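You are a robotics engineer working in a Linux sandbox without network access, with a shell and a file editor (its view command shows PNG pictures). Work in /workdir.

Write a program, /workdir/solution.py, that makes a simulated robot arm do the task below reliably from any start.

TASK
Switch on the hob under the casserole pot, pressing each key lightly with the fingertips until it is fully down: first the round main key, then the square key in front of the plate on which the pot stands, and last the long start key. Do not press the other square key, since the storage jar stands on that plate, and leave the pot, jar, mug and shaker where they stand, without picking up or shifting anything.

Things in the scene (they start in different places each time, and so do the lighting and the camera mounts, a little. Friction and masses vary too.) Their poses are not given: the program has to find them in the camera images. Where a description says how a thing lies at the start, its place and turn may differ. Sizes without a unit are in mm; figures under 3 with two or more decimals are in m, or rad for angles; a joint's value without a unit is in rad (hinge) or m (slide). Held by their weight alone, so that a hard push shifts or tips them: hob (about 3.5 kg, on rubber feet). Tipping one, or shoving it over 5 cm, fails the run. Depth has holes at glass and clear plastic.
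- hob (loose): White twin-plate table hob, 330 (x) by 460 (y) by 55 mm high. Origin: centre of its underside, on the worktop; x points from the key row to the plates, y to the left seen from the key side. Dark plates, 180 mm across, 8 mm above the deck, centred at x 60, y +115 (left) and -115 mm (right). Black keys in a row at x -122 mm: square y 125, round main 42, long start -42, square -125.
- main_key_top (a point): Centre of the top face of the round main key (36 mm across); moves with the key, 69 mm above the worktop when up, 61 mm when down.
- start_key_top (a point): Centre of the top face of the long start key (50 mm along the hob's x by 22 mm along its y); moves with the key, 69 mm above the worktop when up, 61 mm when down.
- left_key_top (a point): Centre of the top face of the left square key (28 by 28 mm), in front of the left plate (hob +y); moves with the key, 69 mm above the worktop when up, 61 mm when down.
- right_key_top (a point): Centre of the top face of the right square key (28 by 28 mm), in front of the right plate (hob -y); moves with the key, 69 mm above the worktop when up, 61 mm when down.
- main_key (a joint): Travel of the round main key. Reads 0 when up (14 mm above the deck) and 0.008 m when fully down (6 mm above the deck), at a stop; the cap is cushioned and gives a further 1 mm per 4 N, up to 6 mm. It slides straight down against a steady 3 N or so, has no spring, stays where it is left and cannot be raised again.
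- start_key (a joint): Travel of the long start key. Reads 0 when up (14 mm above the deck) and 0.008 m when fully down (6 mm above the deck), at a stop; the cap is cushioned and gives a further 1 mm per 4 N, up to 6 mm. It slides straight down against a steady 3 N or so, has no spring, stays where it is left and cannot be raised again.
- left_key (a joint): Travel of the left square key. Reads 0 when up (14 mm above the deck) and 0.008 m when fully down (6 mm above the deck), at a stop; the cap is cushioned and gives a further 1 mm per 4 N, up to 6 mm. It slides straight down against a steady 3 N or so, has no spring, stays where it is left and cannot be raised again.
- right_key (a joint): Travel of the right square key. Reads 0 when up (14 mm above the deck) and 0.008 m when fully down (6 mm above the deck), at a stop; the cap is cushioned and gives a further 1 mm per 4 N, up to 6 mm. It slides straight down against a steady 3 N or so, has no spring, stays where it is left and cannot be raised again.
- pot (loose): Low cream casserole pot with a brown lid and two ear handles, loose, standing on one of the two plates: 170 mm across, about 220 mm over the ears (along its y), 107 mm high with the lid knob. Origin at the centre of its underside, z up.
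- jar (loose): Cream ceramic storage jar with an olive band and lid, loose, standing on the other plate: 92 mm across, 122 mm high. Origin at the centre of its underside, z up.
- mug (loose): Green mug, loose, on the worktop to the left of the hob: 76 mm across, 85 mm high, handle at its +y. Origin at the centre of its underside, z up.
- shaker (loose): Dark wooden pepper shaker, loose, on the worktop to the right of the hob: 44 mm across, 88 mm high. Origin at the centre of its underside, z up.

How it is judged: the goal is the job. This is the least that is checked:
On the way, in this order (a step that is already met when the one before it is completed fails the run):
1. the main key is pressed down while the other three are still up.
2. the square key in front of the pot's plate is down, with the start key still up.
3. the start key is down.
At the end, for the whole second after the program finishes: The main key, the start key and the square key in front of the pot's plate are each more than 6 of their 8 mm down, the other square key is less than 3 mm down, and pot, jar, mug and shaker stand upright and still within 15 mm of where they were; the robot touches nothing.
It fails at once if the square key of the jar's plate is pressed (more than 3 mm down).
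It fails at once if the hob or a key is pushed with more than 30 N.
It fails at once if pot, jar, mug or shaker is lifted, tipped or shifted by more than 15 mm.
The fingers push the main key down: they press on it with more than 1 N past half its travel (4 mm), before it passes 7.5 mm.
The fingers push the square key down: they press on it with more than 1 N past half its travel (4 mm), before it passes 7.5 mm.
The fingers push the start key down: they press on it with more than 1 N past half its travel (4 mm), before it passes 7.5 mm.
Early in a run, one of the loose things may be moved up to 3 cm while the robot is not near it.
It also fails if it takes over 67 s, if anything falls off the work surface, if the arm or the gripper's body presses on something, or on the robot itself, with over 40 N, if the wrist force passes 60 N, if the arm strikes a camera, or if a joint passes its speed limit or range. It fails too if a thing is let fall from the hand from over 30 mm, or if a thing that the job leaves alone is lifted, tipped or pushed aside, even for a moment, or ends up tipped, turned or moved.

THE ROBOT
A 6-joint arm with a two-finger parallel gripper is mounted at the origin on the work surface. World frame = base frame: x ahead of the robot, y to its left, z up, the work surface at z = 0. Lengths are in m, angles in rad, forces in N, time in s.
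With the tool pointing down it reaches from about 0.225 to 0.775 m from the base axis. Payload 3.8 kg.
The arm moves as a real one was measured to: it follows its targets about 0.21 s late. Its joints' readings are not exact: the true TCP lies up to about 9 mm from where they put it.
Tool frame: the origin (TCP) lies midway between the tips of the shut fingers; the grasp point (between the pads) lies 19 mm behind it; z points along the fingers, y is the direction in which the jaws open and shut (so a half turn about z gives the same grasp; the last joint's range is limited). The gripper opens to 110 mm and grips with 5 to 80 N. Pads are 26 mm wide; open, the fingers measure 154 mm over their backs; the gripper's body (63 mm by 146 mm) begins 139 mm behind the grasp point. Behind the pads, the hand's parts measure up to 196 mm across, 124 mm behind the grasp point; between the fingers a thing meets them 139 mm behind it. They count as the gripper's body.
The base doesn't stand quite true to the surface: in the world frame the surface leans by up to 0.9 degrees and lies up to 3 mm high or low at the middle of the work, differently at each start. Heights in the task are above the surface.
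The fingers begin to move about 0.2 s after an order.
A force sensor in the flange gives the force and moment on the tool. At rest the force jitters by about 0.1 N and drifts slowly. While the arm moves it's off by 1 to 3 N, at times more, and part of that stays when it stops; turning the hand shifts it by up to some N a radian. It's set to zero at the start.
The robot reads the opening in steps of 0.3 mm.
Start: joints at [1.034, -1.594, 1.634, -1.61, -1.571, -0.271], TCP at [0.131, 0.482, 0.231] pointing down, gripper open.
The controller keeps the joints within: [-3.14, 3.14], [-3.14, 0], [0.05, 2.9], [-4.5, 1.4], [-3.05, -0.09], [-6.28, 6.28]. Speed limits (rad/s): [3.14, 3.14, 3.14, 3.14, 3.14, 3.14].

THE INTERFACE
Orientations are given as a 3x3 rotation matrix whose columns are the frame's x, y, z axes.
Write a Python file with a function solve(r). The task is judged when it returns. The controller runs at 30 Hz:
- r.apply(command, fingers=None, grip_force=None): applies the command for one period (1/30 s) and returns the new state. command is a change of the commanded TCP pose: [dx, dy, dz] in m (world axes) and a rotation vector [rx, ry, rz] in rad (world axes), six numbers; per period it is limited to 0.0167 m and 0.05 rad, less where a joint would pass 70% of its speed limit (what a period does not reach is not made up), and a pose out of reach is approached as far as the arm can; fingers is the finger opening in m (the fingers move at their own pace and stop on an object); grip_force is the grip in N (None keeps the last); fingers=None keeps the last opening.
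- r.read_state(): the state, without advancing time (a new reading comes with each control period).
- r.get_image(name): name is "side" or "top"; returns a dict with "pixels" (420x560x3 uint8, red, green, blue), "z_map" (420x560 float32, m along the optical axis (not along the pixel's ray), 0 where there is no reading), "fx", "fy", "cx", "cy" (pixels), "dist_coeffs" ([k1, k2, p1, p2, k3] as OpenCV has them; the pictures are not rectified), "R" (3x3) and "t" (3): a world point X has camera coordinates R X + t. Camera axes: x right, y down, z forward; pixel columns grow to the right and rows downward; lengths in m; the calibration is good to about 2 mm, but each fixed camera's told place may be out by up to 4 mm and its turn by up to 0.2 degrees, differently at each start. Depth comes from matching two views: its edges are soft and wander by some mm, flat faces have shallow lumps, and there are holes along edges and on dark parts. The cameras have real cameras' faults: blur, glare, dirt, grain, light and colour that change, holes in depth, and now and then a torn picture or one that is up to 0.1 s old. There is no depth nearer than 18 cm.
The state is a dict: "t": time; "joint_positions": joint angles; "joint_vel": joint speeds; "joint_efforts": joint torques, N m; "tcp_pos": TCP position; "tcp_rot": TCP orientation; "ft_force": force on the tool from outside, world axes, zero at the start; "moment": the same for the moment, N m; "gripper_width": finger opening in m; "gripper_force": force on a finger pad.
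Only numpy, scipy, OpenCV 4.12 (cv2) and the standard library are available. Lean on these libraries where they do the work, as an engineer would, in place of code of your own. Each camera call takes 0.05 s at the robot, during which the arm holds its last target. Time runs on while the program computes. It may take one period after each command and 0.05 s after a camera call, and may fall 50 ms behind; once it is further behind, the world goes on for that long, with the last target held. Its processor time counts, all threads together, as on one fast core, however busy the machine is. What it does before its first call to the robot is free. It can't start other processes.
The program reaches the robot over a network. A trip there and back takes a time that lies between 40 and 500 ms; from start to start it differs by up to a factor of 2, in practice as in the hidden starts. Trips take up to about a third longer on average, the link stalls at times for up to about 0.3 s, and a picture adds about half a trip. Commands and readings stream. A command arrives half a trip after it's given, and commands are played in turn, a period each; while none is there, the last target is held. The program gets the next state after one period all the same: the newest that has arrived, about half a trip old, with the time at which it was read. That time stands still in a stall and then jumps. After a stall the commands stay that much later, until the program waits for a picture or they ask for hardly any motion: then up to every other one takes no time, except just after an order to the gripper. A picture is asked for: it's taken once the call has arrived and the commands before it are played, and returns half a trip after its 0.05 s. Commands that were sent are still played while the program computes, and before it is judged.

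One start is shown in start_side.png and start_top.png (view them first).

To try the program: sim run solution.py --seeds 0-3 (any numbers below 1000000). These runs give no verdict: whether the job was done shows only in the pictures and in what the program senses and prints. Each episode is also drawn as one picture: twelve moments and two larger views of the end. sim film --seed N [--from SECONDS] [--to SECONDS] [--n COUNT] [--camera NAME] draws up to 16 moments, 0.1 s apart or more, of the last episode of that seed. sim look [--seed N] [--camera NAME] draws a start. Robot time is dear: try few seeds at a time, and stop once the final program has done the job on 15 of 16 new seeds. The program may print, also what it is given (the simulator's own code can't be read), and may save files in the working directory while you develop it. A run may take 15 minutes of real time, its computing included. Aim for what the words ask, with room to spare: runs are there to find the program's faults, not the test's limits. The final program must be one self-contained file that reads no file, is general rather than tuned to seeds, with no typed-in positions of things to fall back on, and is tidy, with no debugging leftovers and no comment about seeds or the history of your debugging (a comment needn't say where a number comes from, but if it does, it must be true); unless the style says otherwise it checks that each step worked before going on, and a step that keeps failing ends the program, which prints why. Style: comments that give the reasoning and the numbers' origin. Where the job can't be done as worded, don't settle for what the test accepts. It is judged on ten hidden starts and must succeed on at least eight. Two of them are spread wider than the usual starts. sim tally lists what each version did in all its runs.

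View /workdir/start_side.png

View /workdir/start_top.png

```bash
cd /workdir; ls -la; sim --help; sim run --help; sim look --help; sim film --help; nproc; python3 -c "import matplotlib; print(1)"
```

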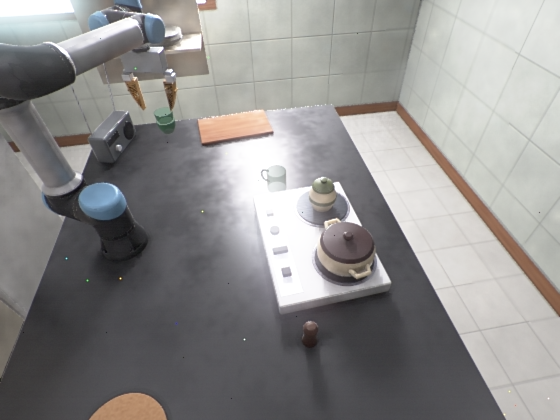

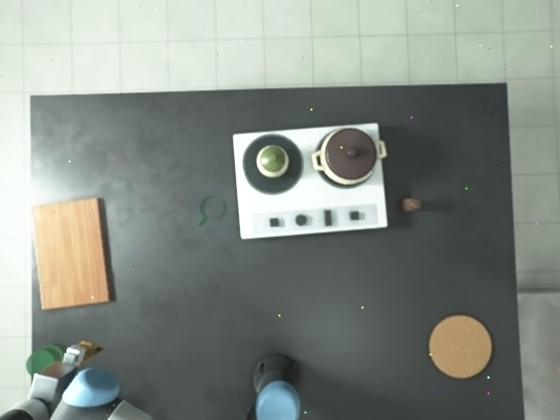

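```text
total 472
drwxr-xr-x  3 agent agent   4096 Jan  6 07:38 .
drwxr-xr-x 23 root  root    4096 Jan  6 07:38 ..
drwxr-xr-x  2 agent agent   4096 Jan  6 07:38 pics
-rw-r--r--  1 agent agent 253271 Jan  1  1970 start_side.png
-rw-r--r--  1 agent agent 215772 Jan  1  1970 start_top.png
usage: sim [-h] {run,look,film,tally} ...

positional arguments:
  {run,look,film,tally}

options:
  -h, --help            show this help message and exit
usage: sim run [-h] [--seeds SEEDS] [--film] program

positional arguments:
  program

options:
  -h, --help     show this help message and exit
  --seeds SEEDS
  --film
usage: sim look [-h] [--seed SEED] [--camera CAMERA]

options:
  -h, --help       show this help message and exit
  --seed SEED
  --camera CAMERA
usage: sim film [-h] [--seed SEED] [--from START] [--to STOP] [--n N]
                [--camera CAMERA]

options:
  -h, --help       show this help message and exit
  --seed SEED
  --from START
  --to STOP
  --n N
  --camera CAMERA
4
Traceback (most recent call last):
  File "<string>", line 1, in <module>
    import matplotlib; print(1)
    ^^^^^^^^^^^^^^^^^
ModuleNotFoundError: No module named 'matplotlib'
```

```bash
cd /workdir; mkdir -p data; cat > grab.py <<'E'
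import numpy as np, pickle, time, os
def solve(r):
    s=r.read_state(); print(s)
    out=[]
    for i in range(2):
        for n in ("top","side"):
            im=r.get_image(n); out.append((n,im)); print(n,r.read_state()['t'])
    k=len(os.listdir('/workdir/data'))
    pickle.dump((s,out),open('/workdir/data/g%d_%d.pkl'%(k,os.getpid()),'wb'))
    for n,im in out[:2]: print(n,{k:v for k,v in im.items() if k not in('pixels','z_map')})
E
sim run grab.py --seeds 0-3; ls data pics
```

```text
seed 0: ran (2.33 s)
  peaks (forces smoothed over 0.04 s; joint_speed as a share of its limit): {'wrist_N': 0.02, 'joint_speed': 0.0}
  printed:
    {'t': 0.0, 'joint_positions': array([ 1.03368 , -1.594308,  1.633836, -1.610292, -1.5708  , -0.271344]), 'joint_vel': array([ 1.92753427e-03, -1.01587101e-03, -3.87484980e-03, -1.85069189e-03,
           -3.12288967e-03, -5.50635286e-05]), 'joint_efforts': array([ 7.64489292e-03, -2.40492858e+01, -2.44929726e+01, -2.77204332e+00,
           -9.32739157e-03,  4.39109858e-03]), 'tcp_pos': array([0.1313323 , 0.48242505, 0.23108836]), 'tcp_rot': array([[-2.62654556e-01, -9.64889934e-01, -1.33843715e-05],
           [-9.64889933e-01,  2.62654557e-01, -2.96542190e-05],
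           [ 3.21285235e-05,  5.12562962e-06, -9.99999999e-01]]), 'ft_force': array([0., 0., 0.]), 'moment': array([-6.60103402e-05, -9.28786576e-04,  5.61832659e-04]), 'gripper_force': 0.0, 'gripper_width': 0.110476}
    top 0.1917
    side 0.4417
    top 0.7
    side 0.9583
    top {'fx': 372.50500000000005, 'fy': 372.50500000000005, 'cx': 279.5, 'cy': 209.5, 'dist_coeffs': array([-0.05,  0.06,  0.  ,  0.  ,  0.  ]), 'R': array([[ 0.01254116, -0.99987916, -0.0091862 ],
           [-0.99805911, -0.01195684, -0.06111503],
           [ 0.06099781,  0.00993482, -0.99808846]]), 't': array([-0.04077511,  0.55271132,  1.20912014])}
    side {'fx': 342.97375, 'fy': 342.57124999999996, 'cx': 283.70875, 'cy': 212.5975, 'dist_coeffs': array([-5.293e-02,  5.821e-02,  7.000e-05,  2.400e-04, -1.911e-02]), 'R': array([[ 0.98542219, -0.16972928, -0.01162236],
           [-0.12742718, -0.69110681, -0.71143073],
           [ 0.11271833,  0.70254063, -0.70266011]]), 't': array([-0.54921615,  0.09617534,  1.172396  ])}
seed 1: ran (2.1 s)
  peaks (forces smoothed over 0.04 s; joint_speed as a share of its limit): {'wrist_N': 0.03, 'joint_speed': 0.0}
  printed:
    {'t': 0.0, 'joint_positions': array([ 1.033704, -1.594284,  1.6338  , -1.610316, -1.570788, -0.271284]), 'joint_vel': array([-6.07834400e-04,  8.23682858e-04, -2.91274232e-03, -8.76753519e-05,
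            4.25588385e-03,  2.74575621e-03]), 'joint_efforts': array([-3.58901647e-01, -2.34622216e+01, -2.45397212e+01, -2.80737749e+00,
           -1.22097653e-02,  1.02652074e-02]), 'tcp_pos': array([0.1313288 , 0.48244977, 0.2310969 ]), 'tcp_rot': array([[-2.62689293e-01, -9.64880477e-01, -5.27502388e-06],
           [-9.64880477e-01,  2.62689293e-01,  7.41633818e-06],
           [-5.77018764e-06,  7.03796019e-06, -1.00000000e+00]]), 'ft_force': array([0., 0., 0.]), 'moment': array([0.01076516, 0.00717636, 0.00405643]), 'gripper_force': 0.0, 'gripper_width': 0.110476}
    top 0.15
    side 0.35
    top 0.55
    side 0.7417
    top {'fx': 372.50500000000005, 'fy': 372.50500000000005, 'cx': 279.5, 'cy': 209.5, 'dist_coeffs': array([-0.05,  0.06,  0.  ,  0.  ,  0.  ]), 'R': array([[ 0.01457439, -0.99954213,  0.02651635],
           [-0.99858274, -0.01590774, -0.0507884 ],
           [ 0.05118696, -0.02573856, -0.99835736]]), 't': array([-0.05449964,  0.55618454,  1.19399922])}
    side {'fx': 342.97375, 'fy': 342.57124999999996, 'cx': 283.70875, 'cy': 212.5975, 'dist_coeffs': array([-5.293e-02,  5.821e-02,  7.000e-05,  2.400e-04, -1.911e-02]), 'R': array([[ 0.99198689, -0.12510061, -0.01765919],
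           [-0.10024941, -0.69433323, -0.71263695],
           [ 0.07688996,  0.70869684, -0.70131072]]), 't': array([-0.53491261,  0.09091675,  1.18643138])}
seed 2: ran (2.07 s)
  peaks (forces smoothed over 0.04 s; joint_speed as a share of its limit): {'wrist_N': 0.03, 'joint_speed': 0.0}
  printed:
    {'t': 0.0, 'joint_positions': array([ 1.033728, -1.594284,  1.633812, -1.610292, -1.570812, -0.271272]), 'joint_vel': array([-0.00122537, -0.00147785,  0.00179797,  0.00171712,  0.00088326,
           -0.00296841]), 'joint_efforts': array([ 9.96954600e-02, -2.42116715e+01, -2.44803801e+01, -2.76350464e+00,
           -4.72140833e-03, -8.01413733e-03]), 'tcp_pos': array([0.13131788, 0.48243802, 0.2310886 ]), 'tcp_rot': array([[-2.62677714e-01, -9.64883630e-01, -3.07240085e-06],
           [-9.64883629e-01,  2.62677714e-01, -3.57942925e-05],
           [ 3.53443781e-05, -6.43785365e-06, -9.99999999e-01]]), 'ft_force': array([0., 0., 0.]), 'moment': array([-0.00016526,  0.00156394,  0.00117936]), 'gripper_force': 0.0, 'gripper_width': 0.110476}
    top 0.225
    side 0.3833
    top 0.5667
    side 0.7417
    top {'fx': 372.50500000000005, 'fy': 372.50500000000005, 'cx': 279.5, 'cy': 209.5, 'dist_coeffs': array([-0.05,  0.06,  0.  ,  0.  ,  0.  ]), 'R': array([[ 2.76156996e-03, -9.99185352e-01, -4.02617153e-02],
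           [-9.98306784e-01, -4.15331400e-04, -5.81669448e-02],
           [ 5.81028373e-02,  4.03541756e-02, -9.97494662e-01]]), 't': array([-0.00847143,  0.54282899,  1.19084105])}
    side {'fx': 342.97375, 'fy': 342.57124999999996, 'cx': 283.70875, 'cy': 212.5975, 'dist_coeffs': array([-5.293e-02,  5.821e-02,  7.000e-05,  2.400e-04, -1.911e-02]), 'R': array([[ 0.99033896, -0.13722064,  0.01998109],
           [-0.08000321, -0.68309838, -0.72593119],
           [ 0.11326179,  0.71731939, -0.68747703]]), 't': array([-0.54914941,  0.09807657,  1.16621757])}
seed 3: ran (2.34 s)
  peaks (forces smoothed over 0.04 s; joint_speed as a share of its limit): {'wrist_N': 0.02, 'joint_speed': 0.0}
  printed:
    {'t': 0.0, 'joint_positions': array([ 1.033716, -1.594296,  1.6338  , -1.610304, -1.570764, -0.271296]), 'joint_vel': array([-1.94740978e-03,  2.02617373e-03,  1.66086358e-05,  2.24585109e-03,
           -1.50566988e-03, -2.11434518e-03]), 'joint_efforts': array([ 4.31543384e-01, -2.42720162e+01, -2.44772973e+01, -2.74802540e+00,
            3.64987964e-02, -1.60520009e-03]), 'tcp_pos': array([0.13131346, 0.48245132, 0.23110148]), 'tcp_rot': array([[-2.62666136e-01, -9.64886781e-01, -2.58960601e-05],
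           [-9.64886781e-01,  2.62666135e-01,  1.96953847e-05],
           [-1.22017983e-05,  3.01600766e-05, -9.99999999e-01]]), 'ft_force': array([0., 0., 0.]), 'moment': array([-0.00847482,  0.00132739,  0.00646057]), 'gripper_force': 0.0, 'gripper_width': 0.110476}
    top 0.1917
    side 0.45
    top 0.7083
    side 0.975
    top {'fx': 372.50500000000005, 'fy': 372.50500000000005, 'cx': 279.5, 'cy': 209.5, 'dist_coeffs': array([-0.05,  0.06,  0.  ,  0.  ,  0.  ]), 'R': array([[ 0.01500312, -0.99982905, -0.01080634],
           [-0.99922726, -0.01459966, -0.03649302],
           [ 0.03632901,  0.0113455 , -0.99927548]]), 't': array([-0.04642528,  0.53094962,  1.2321906 ])}
    side {'fx': 342.97375, 'fy': 342.57124999999996, 'cx': 283.70875, 'cy': 212.5975, 'dist_coeffs': array([-5.293e-02,  5.821e-02,  7.000e-05,  2.400e-04, -1.911e-02]), 'R': array([[ 0.99308775, -0.11492862,  0.02383546],
           [-0.06340035, -0.69614333, -0.7150978 ],
           [ 0.0987781 ,  0.70864369, -0.69861793]]), 't': array([-0.53969875,  0.06861193,  1.16267146])}
4 run
data:
g0_866.pkl
g1_869.pkl
g2_868.pkl
g3_867.pkl

pics:
```

```bash
cd /workdir; cat > view.py <<'E'
import pickle,glob,numpy as np,cv2
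def cloud(im):
    K=np.array([[im['fx'],0,im['cx']],[0,im['fy'],im['cy']],[0,0,1]])
    h,w=im['z_map'].shape
    uv=np.stack(np.meshgrid(np.arange(w),np.arange(h)),-1).reshape(-1,1,2).astype(np.float32)
    n=cv2.undistortPoints(uv,K,np.array(im['dist_coeffs'])).reshape(h,w,2)
    P=np.dstack([n,np.ones((h,w))])*im['z_map'][...,None]
    return (P-im['t'])@im['R']
if __name__=='__main__':
  rows=[]
  for f in sorted(glob.glob('data/g*.pkl')):
    s,out=pickle.load(open(f,'rb'))
    row=[]
    for n,im in out[:2]:
        P=cloud(im)
        z=cv2.applyColorMap(np.clip((P[...,2]+.02)/.14*255,0,255).astype(np.uint8),cv2.COLORMAP_TURBO); z[im['z_map']==0]=0
        sl=np.s_[80:290,170:450] if n=='top' else np.s_[150:360,180:460]
        row+=[cv2.resize(x[sl],None,fx=1.75,fy=1.75,interpolation=cv2.INTER_NEAREST) for x in(im['pixels'][...,::-1],z)]
    rows.append(np.hstack(row))
  cv2.imwrite('v.png',np.vstack(rows))
E
python3 view.py
```

View /workdir/v.png

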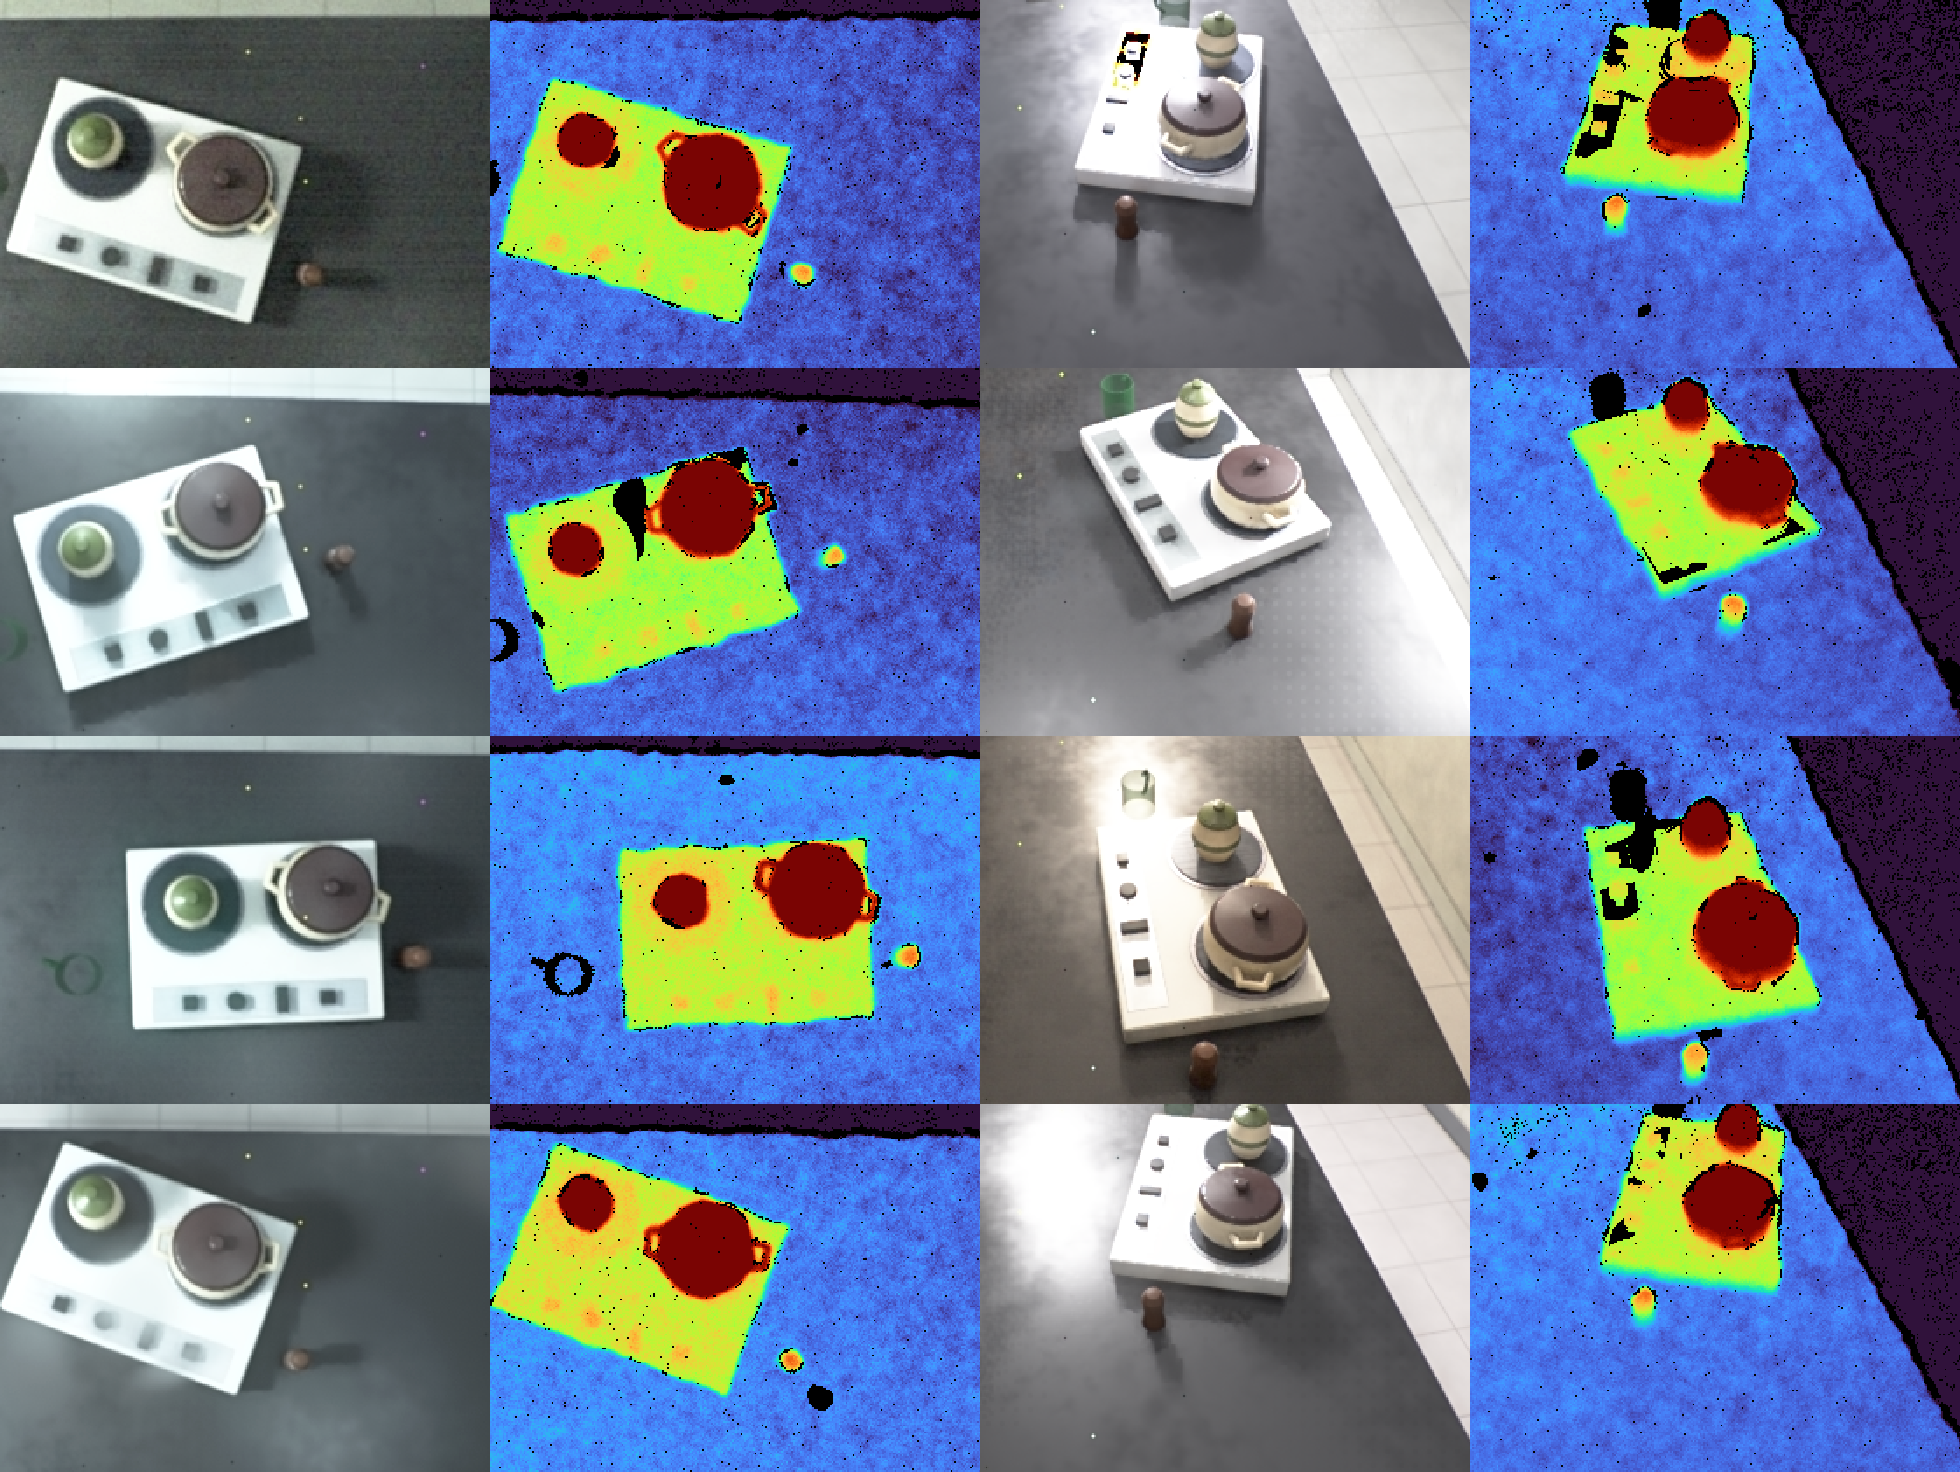

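```bash
cd /workdir; cat > exp.py <<'E'
import numpy as np, cv2, pickle, os
from scipy.spatial.transform import Rotation as Rot
def cloud(im):
    K=np.array([[im['fx'],0,im['cx']],[0,im['fy'],im['cy']],[0,0,1]])
    h,w=im['z_map'].shape
    uv=np.stack(np.meshgrid(np.arange(w),np.arange(h)),-1).reshape(-1,1,2).astype(np.float32)
    n=cv2.undistortPoints(uv,K,np.array(im['dist_coeffs'])).reshape(h,w,2)
    P=np.dstack([n,np.ones((h,w))])*im['z_map'][...,None]
    return (P-im['t'])@im['R']
def hob(im):
    P=cloud(im); ok=im['z_map']>0
    Q=P[ok&(abs(P[...,2])<.025)][::10]; k=np.ones(len(Q),bool); A=np.c_[Q[:,:2],np.ones(len(Q))]
    for i in range(4):
        c=np.linalg.lstsq(A[k],Q[k,2],rcond=None)[0]; k=abs(A@c-Q[:,2])<.006
    H=P[...,2]-P[...,:2]@c[:2]-c[2]
    m=(ok&(H>.035)&(H<.075)).astype(np.uint8)
    m=cv2.morphologyEx(m,cv2.MORPH_CLOSE,np.ones((3,3)));m=cv2.morphologyEx(m,cv2.MORPH_OPEN,np.ones((5,5)))
    n,l,st,_=cv2.connectedComponentsWithStats(m); i=1+st[1:,4].argmax()
    (x,y),(w,h),a=cv2.minAreaRect(P[(l==i)&ok][:,:2].astype(np.float32))
    if w>h:a+=90
    a=np.radians((a+90)%180-90)
    print(x,y,w,h,np.degrees(a),c)
    return np.array([x,y]),a,c
def solve(r):
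    log=[];ims=[]
    s=r.read_state(); cmd=s['tcp_pos'].copy(); Rc=Rot.from_matrix(s['tcp_rot'])
    def step(d,w=np.zeros(3),f=None):
        nonlocal cmd
        cmd=cmd+d; s=r.apply(np.r_[d,w],fingers=f); log.append(np.r_[s['t'],cmd,s['tcp_pos'],s['ft_force'],s['moment'],s['gripper_width']]); return s
    def move(p,T,w=np.zeros(3),f=None):
        n=int(T*30); u=np.diff((1-np.cos(np.linspace(0,np.pi,n+1)))/2); d=p-cmd
        for k in u: step(d*k,w*k,f)
    def wait(T):
        for i in range(int(T*30)): s=step(np.zeros(3))
        return s
    def snap(tag):
        for n in('top','side','side'): ims.append((tag,n,r.get_image(n),r.read_state()))
    snap('start')
    o,a,c=hob(ims[0][2])
    ex=np.array([np.cos(a),np.sin(a),0]); ey=np.array([-np.sin(a),np.cos(a),0])
    Rt=Rot.from_matrix(np.c_[-ey,-ex,[0,0,-1]])
    def key(y,z,x=-.122):
        p=np.r_[o,0]+x*ex+y*ey; p[2]=c@[p[0],p[1],1]+z; return p
    move(key(.042,.23),3,(Rt*Rc.inv()).as_rotvec(),0.); wait(1); snap('high')
    o,a2,c=o,a,c
    move(key(.042,.095),1.5); wait(1); snap('hover')
    for y in(.042,-.125,-.042):
        move(key(y,.095),1.2); move(key(y,.083),.6); s=wait(1); snap('low%g'%y); f0=np.mean([l[9] for l in log[-8:]])
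        while cmd[2]>key(y,.052)[2]:
            s=step(np.array([0,0,-.003/30]))
            if s['ft_force'][2]-f0>6.5: break
        wait(1); snap('down%g'%y); move(key(y,.095),1.5)
    move(key(0,.23),1.5); wait(.5)
    pickle.dump((np.array(log),ims,(o,a,c)),open('/workdir/data/e_%d.pkl'%os.getpid(),'wb'))
E
sim run exp.py --seeds 1; ls data pics run
```

```text
seed 1: ran (46.51 s)
  peaks (forces smoothed over 0.04 s; joint_speed as a share of its limit): {'wrist_N': 10.55, 'joint_speed': 0.34}
  printed:
    0.6082028150558472 0.01320493221282959 0.3409444987773895 0.4657610058784485 18.332408905029297 [-0.01282101  0.00249422  0.00251104]
seed 1 drawn, picture: /workdir/pics/film_5_1.png
1 run
data:
e_1736.pkl
g0_866.pkl
g1_869.pkl
g2_868.pkl
g3_867.pkl

pics:
film_5_1.png
ls: cannot access 'run': No such file or directory
```

```bash
cd /workdir; cat > v2.py <<'E'
import pickle,glob,numpy as np,cv2,sys
from view import cloud
log,ims,(o,a,c)=pickle.load(open(sys.argv[1],'rb'))
def proj(im,X):
    K=np.array([[im['fx'],0,im['cx']],[0,im['fy'],im['cy']],[0,0,1]])
    return cv2.projectPoints(np.array(X,float).reshape(-1,3),cv2.Rodrigues(im['R'])[0],im['t'],K,np.array(im['dist_coeffs']))[0].reshape(-1,2)
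rows=[]
for i in (3,6,9,12,21):
    row=[]
    for tag,n,im,s in ims[i:i+2]:
        u,v=proj(im,s['tcp_pos'])[0]; x,y=int(u)-40,int(v)-45
        P=cloud(im)
        z=cv2.applyColorMap(np.clip((P[...,2]-.04)/.3*255,0,255).astype(np.uint8),cv2.COLORMAP_TURBO); z[im['z_map']==0]=0
        for q,it in((im['pixels'][...,::-1],cv2.INTER_CUBIC),(z,cv2.INTER_NEAREST)):
            q=cv2.resize(q[y:y+66,x:x+80],None,fx=6,fy=6,interpolation=it); cv2.circle(q,(int((u-x+.5)*6),int((v-y+.5)*6)),3,(0,0,255),-1); row.append(q)
    rows.append(np.hstack(row))
cv2.imwrite('v.png',np.vstack(rows))
np.set_printoptions(precision=2,suppress=True,linewidth=200)
for l in log[::5]:
    if l[6]<.08: print(np.r_[l[0],l[1:7]*1000,l[7:13]])
E
python3 v2.py data/e_1736.pkl
```

View /workdir/v.png

View /workdir/pics/film_5_1.png

```text
[ 10.53 479.18  14.7   79.4  479.17  14.69  79.73   1.93   2.06   0.23  -0.04  -0.04   0.03]
[ 10.7  479.18  14.7   79.4  479.16  14.71  79.47   1.82   2.14   0.59  -0.04  -0.03   0.03]
[ 10.87 479.18  14.7   79.4  479.18  14.7   79.42   1.7    2.16   0.25  -0.03  -0.03   0.03]
[ 11.03 479.18  14.7   79.4  479.21  14.69  79.42   1.93   2.26   0.49  -0.03  -0.03   0.03]
[ 11.83 479.18  14.7   79.2  479.19  14.69  79.42   1.85   2.13   0.39  -0.05  -0.02   0.03]
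[ 12.   479.18  14.7   78.7  479.19  14.71  79.37   2.06   1.79   0.27  -0.02  -0.02   0.03]
[ 12.16 479.18  14.7   78.2  479.18  14.7   79.08   2.01   2.15   0.5   -0.04  -0.02   0.04]
[ 12.33 479.18  14.7   77.7  479.21  14.68  78.67   1.89   1.81   0.57  -0.04  -0.01   0.04]
[ 12.5  479.18  14.7   77.2  479.2   14.67  78.19   1.72   2.18   0.63  -0.04  -0.03   0.03]
[ 12.65 479.18  14.7   76.7  479.2   14.7   77.71   1.67   2.3    0.97  -0.04  -0.03   0.02]
[ 12.83 479.18  14.7   76.2  479.17  14.69  77.15   1.51   2.1    0.68  -0.05  -0.03   0.03]
[ 13.   479.18  14.7   75.7  479.18  14.68  76.66   1.67   1.86   0.75  -0.04  -0.02   0.02]
[ 13.17 479.18  14.7   75.2  479.18  14.68  76.17   1.5    2.34   0.85  -0.05  -0.03   0.02]
[ 13.33 479.18  14.7   74.7  479.19  14.69  75.69   1.63   2.23   0.79  -0.05  -0.03   0.03]
[ 13.5  479.18  14.7   74.2  479.21  14.7   75.25   1.26   2.18   1.98  -0.01   0.08   0.03]
[ 13.67 479.18  14.7   73.7  479.25  14.68  74.81   1.29   2.3    3.13   0.01   0.21   0.02]
[ 13.83 479.18  14.7   73.2  479.27  14.68  74.32   1.24   2.21   2.85   0.02   0.23   0.02]
[ 13.99 479.18  14.7   72.7  479.24  14.68  73.84   1.26   2.39   2.86   0.01   0.24   0.04]
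[ 14.17 479.18  14.7   72.2  479.26  14.69  73.34   1.14   2.3    3.05   0.01   0.24   0.01]
[ 14.33 479.18  14.7   71.7  479.27  14.67  72.83   0.9    2.13   2.9    0.01   0.24   0.02]
[ 14.5  479.18  14.7   71.2  479.26  14.67  72.33   0.65   2.63   2.49   0.01   0.22   0.03]
[ 14.67 479.18  14.7   70.7  479.29  14.67  71.86   0.96   2.41   2.78  -0.     0.23   0.03]
[ 14.83 479.18  14.7   70.2  479.27  14.67  71.35   0.91   2.44   2.86   0.     0.24   0.03]
[ 15.   479.18  14.7   69.7  479.27  14.68  70.83   0.92   2.24   2.84   0.     0.23   0.02]
[ 15.17 479.18  14.7   69.2  479.26  14.68  70.34   0.61   2.17   2.88  -0.01   0.24   0.03]
[ 15.33 479.18  14.7   68.7  479.26  14.65  69.84   0.73   2.14   2.53  -0.01   0.24   0.03]
[ 15.5  479.18  14.7   68.2  479.27  14.67  69.33   0.94   2.     2.62  -0.02   0.23   0.02]
[ 15.67 479.18  14.7   67.7  479.26  14.68  68.83   0.64   2.     2.48  -0.01   0.23   0.02]
[ 15.83 479.18  14.7   67.2  479.26  14.65  68.41   0.67   2.13   2.64  -0.02   0.23   0.03]
[ 16.   479.18  14.7   66.7  479.26  14.67  67.94   0.49   1.89   2.54  -0.     0.25   0.02]
[ 16.17 479.18  14.7   66.2  479.26  14.68  67.44   0.55   2.1    2.84  -0.02   0.25   0.04]
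[ 16.33 479.18  14.7   65.7  479.25  14.67  66.95   0.58   2.07   2.87  -0.02   0.24   0.02]
[ 16.5  479.18  14.7   65.2  479.26  14.65  66.46   0.23   1.94   3.6    0.     0.32   0.02]
[ 16.66 479.18  14.7   64.7  479.29  14.65  66.06  -0.15   2.3    4.89   0.02   0.47   0.02]
[ 16.83 479.18  14.7   64.2  479.33  14.66  65.59  -0.68   2.22   6.03   0.05   0.64   0.02]
[ 17.   479.18  14.7   63.9  479.37  14.63  65.18  -1.1    2.4    7.86   0.09   0.77   0.02]
[ 17.16 479.18  14.7   63.9  479.39  14.63  64.76  -1.42   2.54   9.12   0.12   0.93   0.03]
[ 17.33 479.18  14.7   63.9  479.43  14.63  64.49  -2.03   2.62   9.69   0.15   1.02   0.02]
[ 17.48 479.18  14.7   63.9  479.42  14.62  64.43  -1.86   2.72  10.01   0.14   1.06   0.02]
[ 17.67 479.18  14.7   63.9  479.43  14.61  64.42  -1.94   2.7   10.08   0.14   1.07   0.01]
[ 17.83 479.18  14.7   63.9  479.41  14.63  64.39  -1.98   2.71  10.07   0.15   1.09   0.02]
[ 18.62 479.18  14.7   64.04 479.43  14.61  64.42  -1.88   2.5   10.02   0.15   1.08   0.03]
[ 18.79 479.18  14.7   65.51 479.43  14.63  64.44  -1.92   2.56  10.02   0.14   1.05   0.02]
[ 18.96 479.18  14.7   68.45 479.38  14.64  64.89  -1.22   2.26   8.33   0.11   0.95   0.02]
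[ 19.12 479.18  14.7   72.5  479.27  14.66  66.41  -0.13   1.62   3.01   0.02   0.42   0.02]
[ 19.29 479.18  14.7   77.17 479.17  14.7   69.09   1.98   1.97  -0.79  -0.01  -0.01   0.03]
[ 19.46 479.18  14.7   81.9  479.17  14.72  73.06   1.97   1.63  -0.48  -0.02  -0.02   0.03]
[ 19.62 479.18  14.7   86.12 479.2   14.67  77.63   1.29   1.84  -0.45  -0.02  -0.03   0.03]
[  22.12  531.71 -143.82   78.34  531.66 -143.81   79.39    1.57    2.07   -0.08   -0.04   -0.01    0.03]
[  22.29  531.71 -143.82   78.34  531.7  -143.82   78.58    1.71    1.94    0.44   -0.04   -0.01    0.02]
[  22.46  531.71 -143.82   78.34  531.7  -143.84   78.39    1.7     1.85    0.38   -0.05   -0.      0.04]
[  22.62  531.71 -143.82   78.34  531.73 -143.83   78.38    1.37    1.89    0.42   -0.06   -0.01    0.04]
[  22.79  531.71 -143.82   78.34  531.71 -143.84   78.33    1.72    2.02    0.48   -0.05   -0.03    0.04]
[  23.6   531.71 -143.82   78.04  531.71 -143.81   78.33    1.62    2.03    0.48   -0.05   -0.02    0.03]
[  23.77  531.71 -143.82   77.54  531.71 -143.86   78.28    1.6     2.13    0.58   -0.05   -0.02    0.02]
[  23.93  531.71 -143.82   77.04  531.72 -143.82   77.95    1.66    1.99    0.26   -0.06   -0.01    0.03]
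[  24.11  531.71 -143.82   76.54  531.71 -143.83   77.46    1.56    2.09    0.2    -0.03   -0.01    0.03]
[  24.27  531.71 -143.82   76.04  531.71 -143.84   76.99    1.57    2.02    0.69   -0.04   -0.02    0.03]
[  24.44  531.71 -143.82   75.54  531.71 -143.83   76.5     1.53    2.12    0.19   -0.05   -0.01    0.02]
[  24.61  531.71 -143.82   75.04  531.7  -143.81   76.01    1.76    2.11    0.5    -0.04   -0.01    0.03]
[  24.77  531.71 -143.82   74.54  531.74 -143.84   75.54    1.74    2.23    1.19   -0.03    0.04    0.02]
[  24.94  531.71 -143.82   74.04  531.75 -143.85   75.09    1.27    2.36    2.18    0.02    0.13    0.04]
[  25.11  531.71 -143.82   73.54  531.8  -143.87   74.67    1.23    2.44    2.94    0.05    0.19    0.04]
[  25.27  531.71 -143.82   73.04  531.78 -143.89   74.19    1.09    2.45    3.21    0.05    0.19    0.03]
[  25.44  531.71 -143.82   72.54  531.78 -143.86   73.69    1.      2.42    3.06    0.04    0.21    0.03]
[  25.61  531.71 -143.82   72.04  531.78 -143.86   73.18    1.12    2.63    2.99    0.06    0.2     0.04]
[  25.76  531.71 -143.82   71.54  531.79 -143.88   72.74    1.17    2.35    2.86    0.03    0.2     0.04]
[  25.94  531.71 -143.82   71.04  531.79 -143.88   72.19    1.2     2.57    3.07    0.03    0.22    0.04]
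[  26.11  531.71 -143.82   70.54  531.78 -143.89   71.7     1.19    2.27    2.75    0.03    0.21    0.04]
[  26.27  531.71 -143.82   70.04  531.8  -143.88   71.21    1.37    2.36    2.8     0.04    0.22    0.03]
[  26.44  531.71 -143.82   69.54  531.77 -143.88   70.68    1.14    2.24    2.64    0.03    0.2     0.04]
[  26.61  531.71 -143.82   69.04  531.77 -143.87   70.19    0.98    2.23    2.38    0.02    0.21    0.02]
[  26.77  531.71 -143.82   68.54  531.77 -143.89   69.73    1.02    2.04    2.96    0.01    0.21    0.02]
[  26.93  531.71 -143.82   68.04  531.77 -143.91   69.21    1.03    2.07    2.86    0.01    0.21    0.04]
[  27.11  531.71 -143.82   67.54  531.77 -143.88   68.81    0.97    1.92    2.71    0.      0.22    0.03]
[  27.27  531.71 -143.82   67.04  531.77 -143.89   68.47    0.97    2.04    2.53    0.01    0.22    0.04]
[  27.44  531.71 -143.82   66.54  531.77 -143.89   67.98    0.88    2.34    2.66    0.01    0.23    0.02]
[  27.61  531.71 -143.82   66.04  531.79 -143.89   67.51    1.11    2.12    2.67   -0.      0.24    0.03]
[  27.77  531.71 -143.82   65.54  531.79 -143.9    67.03    0.78    2.19    2.79   -0.      0.21    0.02]
[  27.94  531.71 -143.82   65.04  531.79 -143.89   66.53    0.78    2.53    3.74    0.04    0.32    0.02]
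[  28.11  531.71 -143.82   64.54  531.83 -143.93   66.12    0.49    2.44    5.08    0.1     0.44    0.04]
[  28.27  531.71 -143.82   64.04  531.86 -143.94   65.7     0.19    2.56    6.16    0.15    0.56    0.03]
[  28.43  531.71 -143.82   63.64  531.9  -143.98   65.32   -0.33    2.49    7.07    0.21    0.67    0.04]
[  28.61  531.71 -143.82   63.64  531.92 -143.98   64.87   -0.45    2.61    8.78    0.27    0.82    0.04]
[  28.77  531.71 -143.82   63.64  531.95 -143.99   64.49   -0.98    2.78    9.58    0.31    0.94    0.02]
[  28.94  531.71 -143.82   63.64  531.96 -143.99   64.34   -0.9     3.03   10.12    0.35    0.99    0.02]
[  29.11  531.71 -143.82   63.64  531.94 -143.99   64.28   -1.09    3.22   10.15    0.36    1.01    0.03]
[  29.27  531.71 -143.82   63.64  531.98 -144.01   64.32   -1.12    3.33   10.22    0.37    1.01    0.04]
[  30.08  531.71 -143.82   63.67  531.96 -143.98   64.3    -1.25    3.26   10.21    0.36    1.01    0.02]
[  30.25  531.71 -143.82   64.79  531.98 -144.01   64.32   -1.15    3.26   10.19    0.36    1.02    0.02]
[  30.41  531.71 -143.82   67.38  531.92 -143.98   64.55   -0.74    3.3     9.25    0.34    0.92    0.03]
[  30.58  531.71 -143.82   71.13  531.83 -143.93   65.84    0.37    2.86    5.42    0.18    0.59    0.04]
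[  30.75  531.71 -143.82   75.59  531.71 -143.85   68.22    1.32    2.35   -0.58   -0.03   -0.02    0.03]
[  30.92  531.71 -143.82   80.21  531.7  -143.83   71.91    2.17    1.73   -0.64   -0.02   -0.01    0.02]
[  31.08  531.71 -143.82   84.45  531.71 -143.81   76.1     1.89    2.16   -0.78   -0.03   -0.02    0.04]
[ 33.75 505.6  -65.04  78.87 505.59 -65.01  79.18   1.33   2.05   0.02  -0.04  -0.02   0.02]
[ 33.92 505.6  -65.04  78.87 505.6  -65.04  78.93   1.32   2.04   0.37  -0.04  -0.01   0.02]
[ 34.08 505.6  -65.04  78.87 505.62 -65.05  78.89   1.3    1.98   0.14  -0.04  -0.01   0.03]
[ 34.25 505.6  -65.04  78.87 505.62 -65.03  78.89   1.38   1.94   0.26  -0.05  -0.03   0.03]
[ 35.06 505.6  -65.04  78.67 505.59 -65.05  78.87   1.49   1.97   0.15  -0.05  -0.02   0.02]
[ 35.23 505.6  -65.04  78.17 505.6  -65.04  78.84   1.31   1.88   0.35  -0.04  -0.02   0.03]
[ 35.39 505.6  -65.04  77.67 505.6  -65.04  78.54   1.45   1.99   0.18  -0.04  -0.02   0.02]
[ 35.55 505.6  -65.04  77.17 505.6  -65.04  78.14   1.21   1.82   0.27  -0.04  -0.02   0.02]
[ 35.73 505.6  -65.04  76.67 505.61 -65.03  77.63   1.22   1.9    0.28  -0.05  -0.02   0.02]
[ 35.89 505.6  -65.04  76.17 505.61 -65.03  77.14   1.08   2.04   0.57  -0.04  -0.01   0.02]
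[ 36.06 505.6  -65.04  75.67 505.61 -65.04  76.63   1.38   2.03   0.57  -0.04  -0.02   0.03]
[ 36.22 505.6  -65.04  75.17 505.58 -65.05  76.15   1.18   2.1    0.39  -0.04  -0.02   0.02]
[ 36.38 505.6  -65.04  74.67 505.6  -65.04  75.66   1.24   1.99   0.94  -0.05  -0.01   0.02]
[ 36.55 505.6  -65.04  74.17 505.62 -65.04  75.19   0.95   2.09   1.53  -0.01   0.08   0.01]
[ 36.72 505.6  -65.04  73.67 505.69 -65.08  74.79   0.73   1.96   2.54   0.     0.18   0.02]
[ 36.89 505.6  -65.04  73.17 505.68 -65.07  74.28   0.55   1.99   2.89   0.02   0.19   0.01]
[ 37.05 505.6  -65.04  72.67 505.68 -65.09  73.82   0.8    1.88   3.1    0.03   0.21   0.03]
[ 37.23 505.6  -65.04  72.17 505.67 -65.07  73.28   0.86   1.95   3.06   0.02   0.2    0.03]
[ 37.38 505.6  -65.04  71.67 505.69 -65.07  72.82   0.99   2.28   2.8    0.02   0.2    0.03]
[ 37.56 505.6  -65.04  71.17 505.67 -65.08  72.29   0.97   2.2    3.01  -0.     0.2    0.02]
[ 37.73 505.6  -65.04  70.67 505.67 -65.09  71.78   0.87   2.14   2.77   0.01   0.21   0.04]
[ 37.89 505.6  -65.04  70.17 505.69 -65.08  71.3    0.88   2.21   2.9   -0.     0.21   0.01]
[ 38.06 505.6  -65.04  69.67 505.68 -65.06  70.81   0.98   2.38   2.59   0.01   0.22   0.03]
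[ 38.23 505.6  -65.04  69.17 505.67 -65.1   70.31   1.36   2.32   2.62   0.01   0.21   0.02]
[ 38.39 505.6  -65.04  68.67 505.68 -65.12  69.81   1.29   1.89   2.9   -0.01   0.21   0.04]
[ 38.54 505.6  -65.04  68.17 505.69 -65.09  69.37   1.5    2.12   2.7   -0.01   0.21   0.03]
[ 38.73 505.6  -65.04  67.67 505.67 -65.11  68.81   1.06   2.18   2.95  -0.01   0.21   0.03]
[ 38.89 505.6  -65.04  67.17 505.67 -65.09  68.29   1.25   2.03   2.72  -0.02   0.21   0.03]
[ 39.06 505.6  -65.04  66.67 505.67 -65.09  67.8    1.13   2.11   2.81  -0.01   0.21   0.02]
[ 39.23 505.6  -65.04  66.17 505.68 -65.09  67.32   1.29   2.25   3.29  -0.02   0.22   0.02]
[ 39.39 505.6  -65.04  65.67 505.69 -65.1   66.82   0.97   2.3    3.01  -0.02   0.22   0.03]
[ 39.56 505.6  -65.04  65.17 505.71 -65.12  66.36   0.61   2.01   4.23   0.01   0.32   0.01]
[ 39.73 505.6  -65.04  64.67 505.73 -65.12  65.92   0.45   2.53   5.16   0.05   0.46   0.04]
[ 39.85 505.6  -65.04  64.17 505.76 -65.11  65.59   0.03   2.62   5.97   0.07   0.54   0.02]
[ 40.06 505.6  -65.04  63.97 505.8  -65.16  65.07  -0.45   2.7    7.42   0.12   0.67   0.03]
[ 40.22 505.6  -65.04  63.97 505.84 -65.14  64.78  -0.78   2.86   8.55   0.16   0.77   0.02]
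[ 40.39 505.6  -65.04  63.97 505.81 -65.15  64.53  -1.07   2.93   9.29   0.18   0.86   0.02]
[ 40.56 505.6  -65.04  63.97 505.85 -65.16  64.52  -1.06   2.73   9.33   0.17   0.88   0.01]
[ 40.73 505.6  -65.04  63.97 505.84 -65.17  64.49  -1.39   2.83   9.31   0.19   0.89   0.04]
[ 40.89 505.6  -65.04  63.97 505.85 -65.18  64.5   -1.19   2.97   9.26   0.2    0.89   0.  ]
[ 41.68 505.6  -65.04  64.26 505.83 -65.16  64.48  -1.17   2.99   9.55   0.19   0.88   0.01]
[ 41.85 505.6  -65.04  66.01 505.86 -65.17  64.55  -1.13   3.07   9.11   0.18   0.85   0.01]
[ 42.02 505.6  -65.04  69.14 505.77 -65.14  65.19  -0.89   3.02   7.02   0.15   0.72   0.02]
[ 42.17 505.6  -65.04  73.26 505.67 -65.08  66.8    0.77   2.13   2.35   0.01   0.26   0.02]
[ 42.35 505.6  -65.04  77.89 505.59 -65.03  69.82   1.67   2.11  -0.02  -0.03  -0.01   0.02]
[ 42.52 505.6  -65.04  82.45 505.61 -65.06  73.8    1.93   2.09  -0.59  -0.03  -0.01   0.04]
[ 42.68 505.6  -65.04  86.42 505.59 -65.02  78.12   1.53   2.12  -0.39  -0.03  -0.01   0.02]
```

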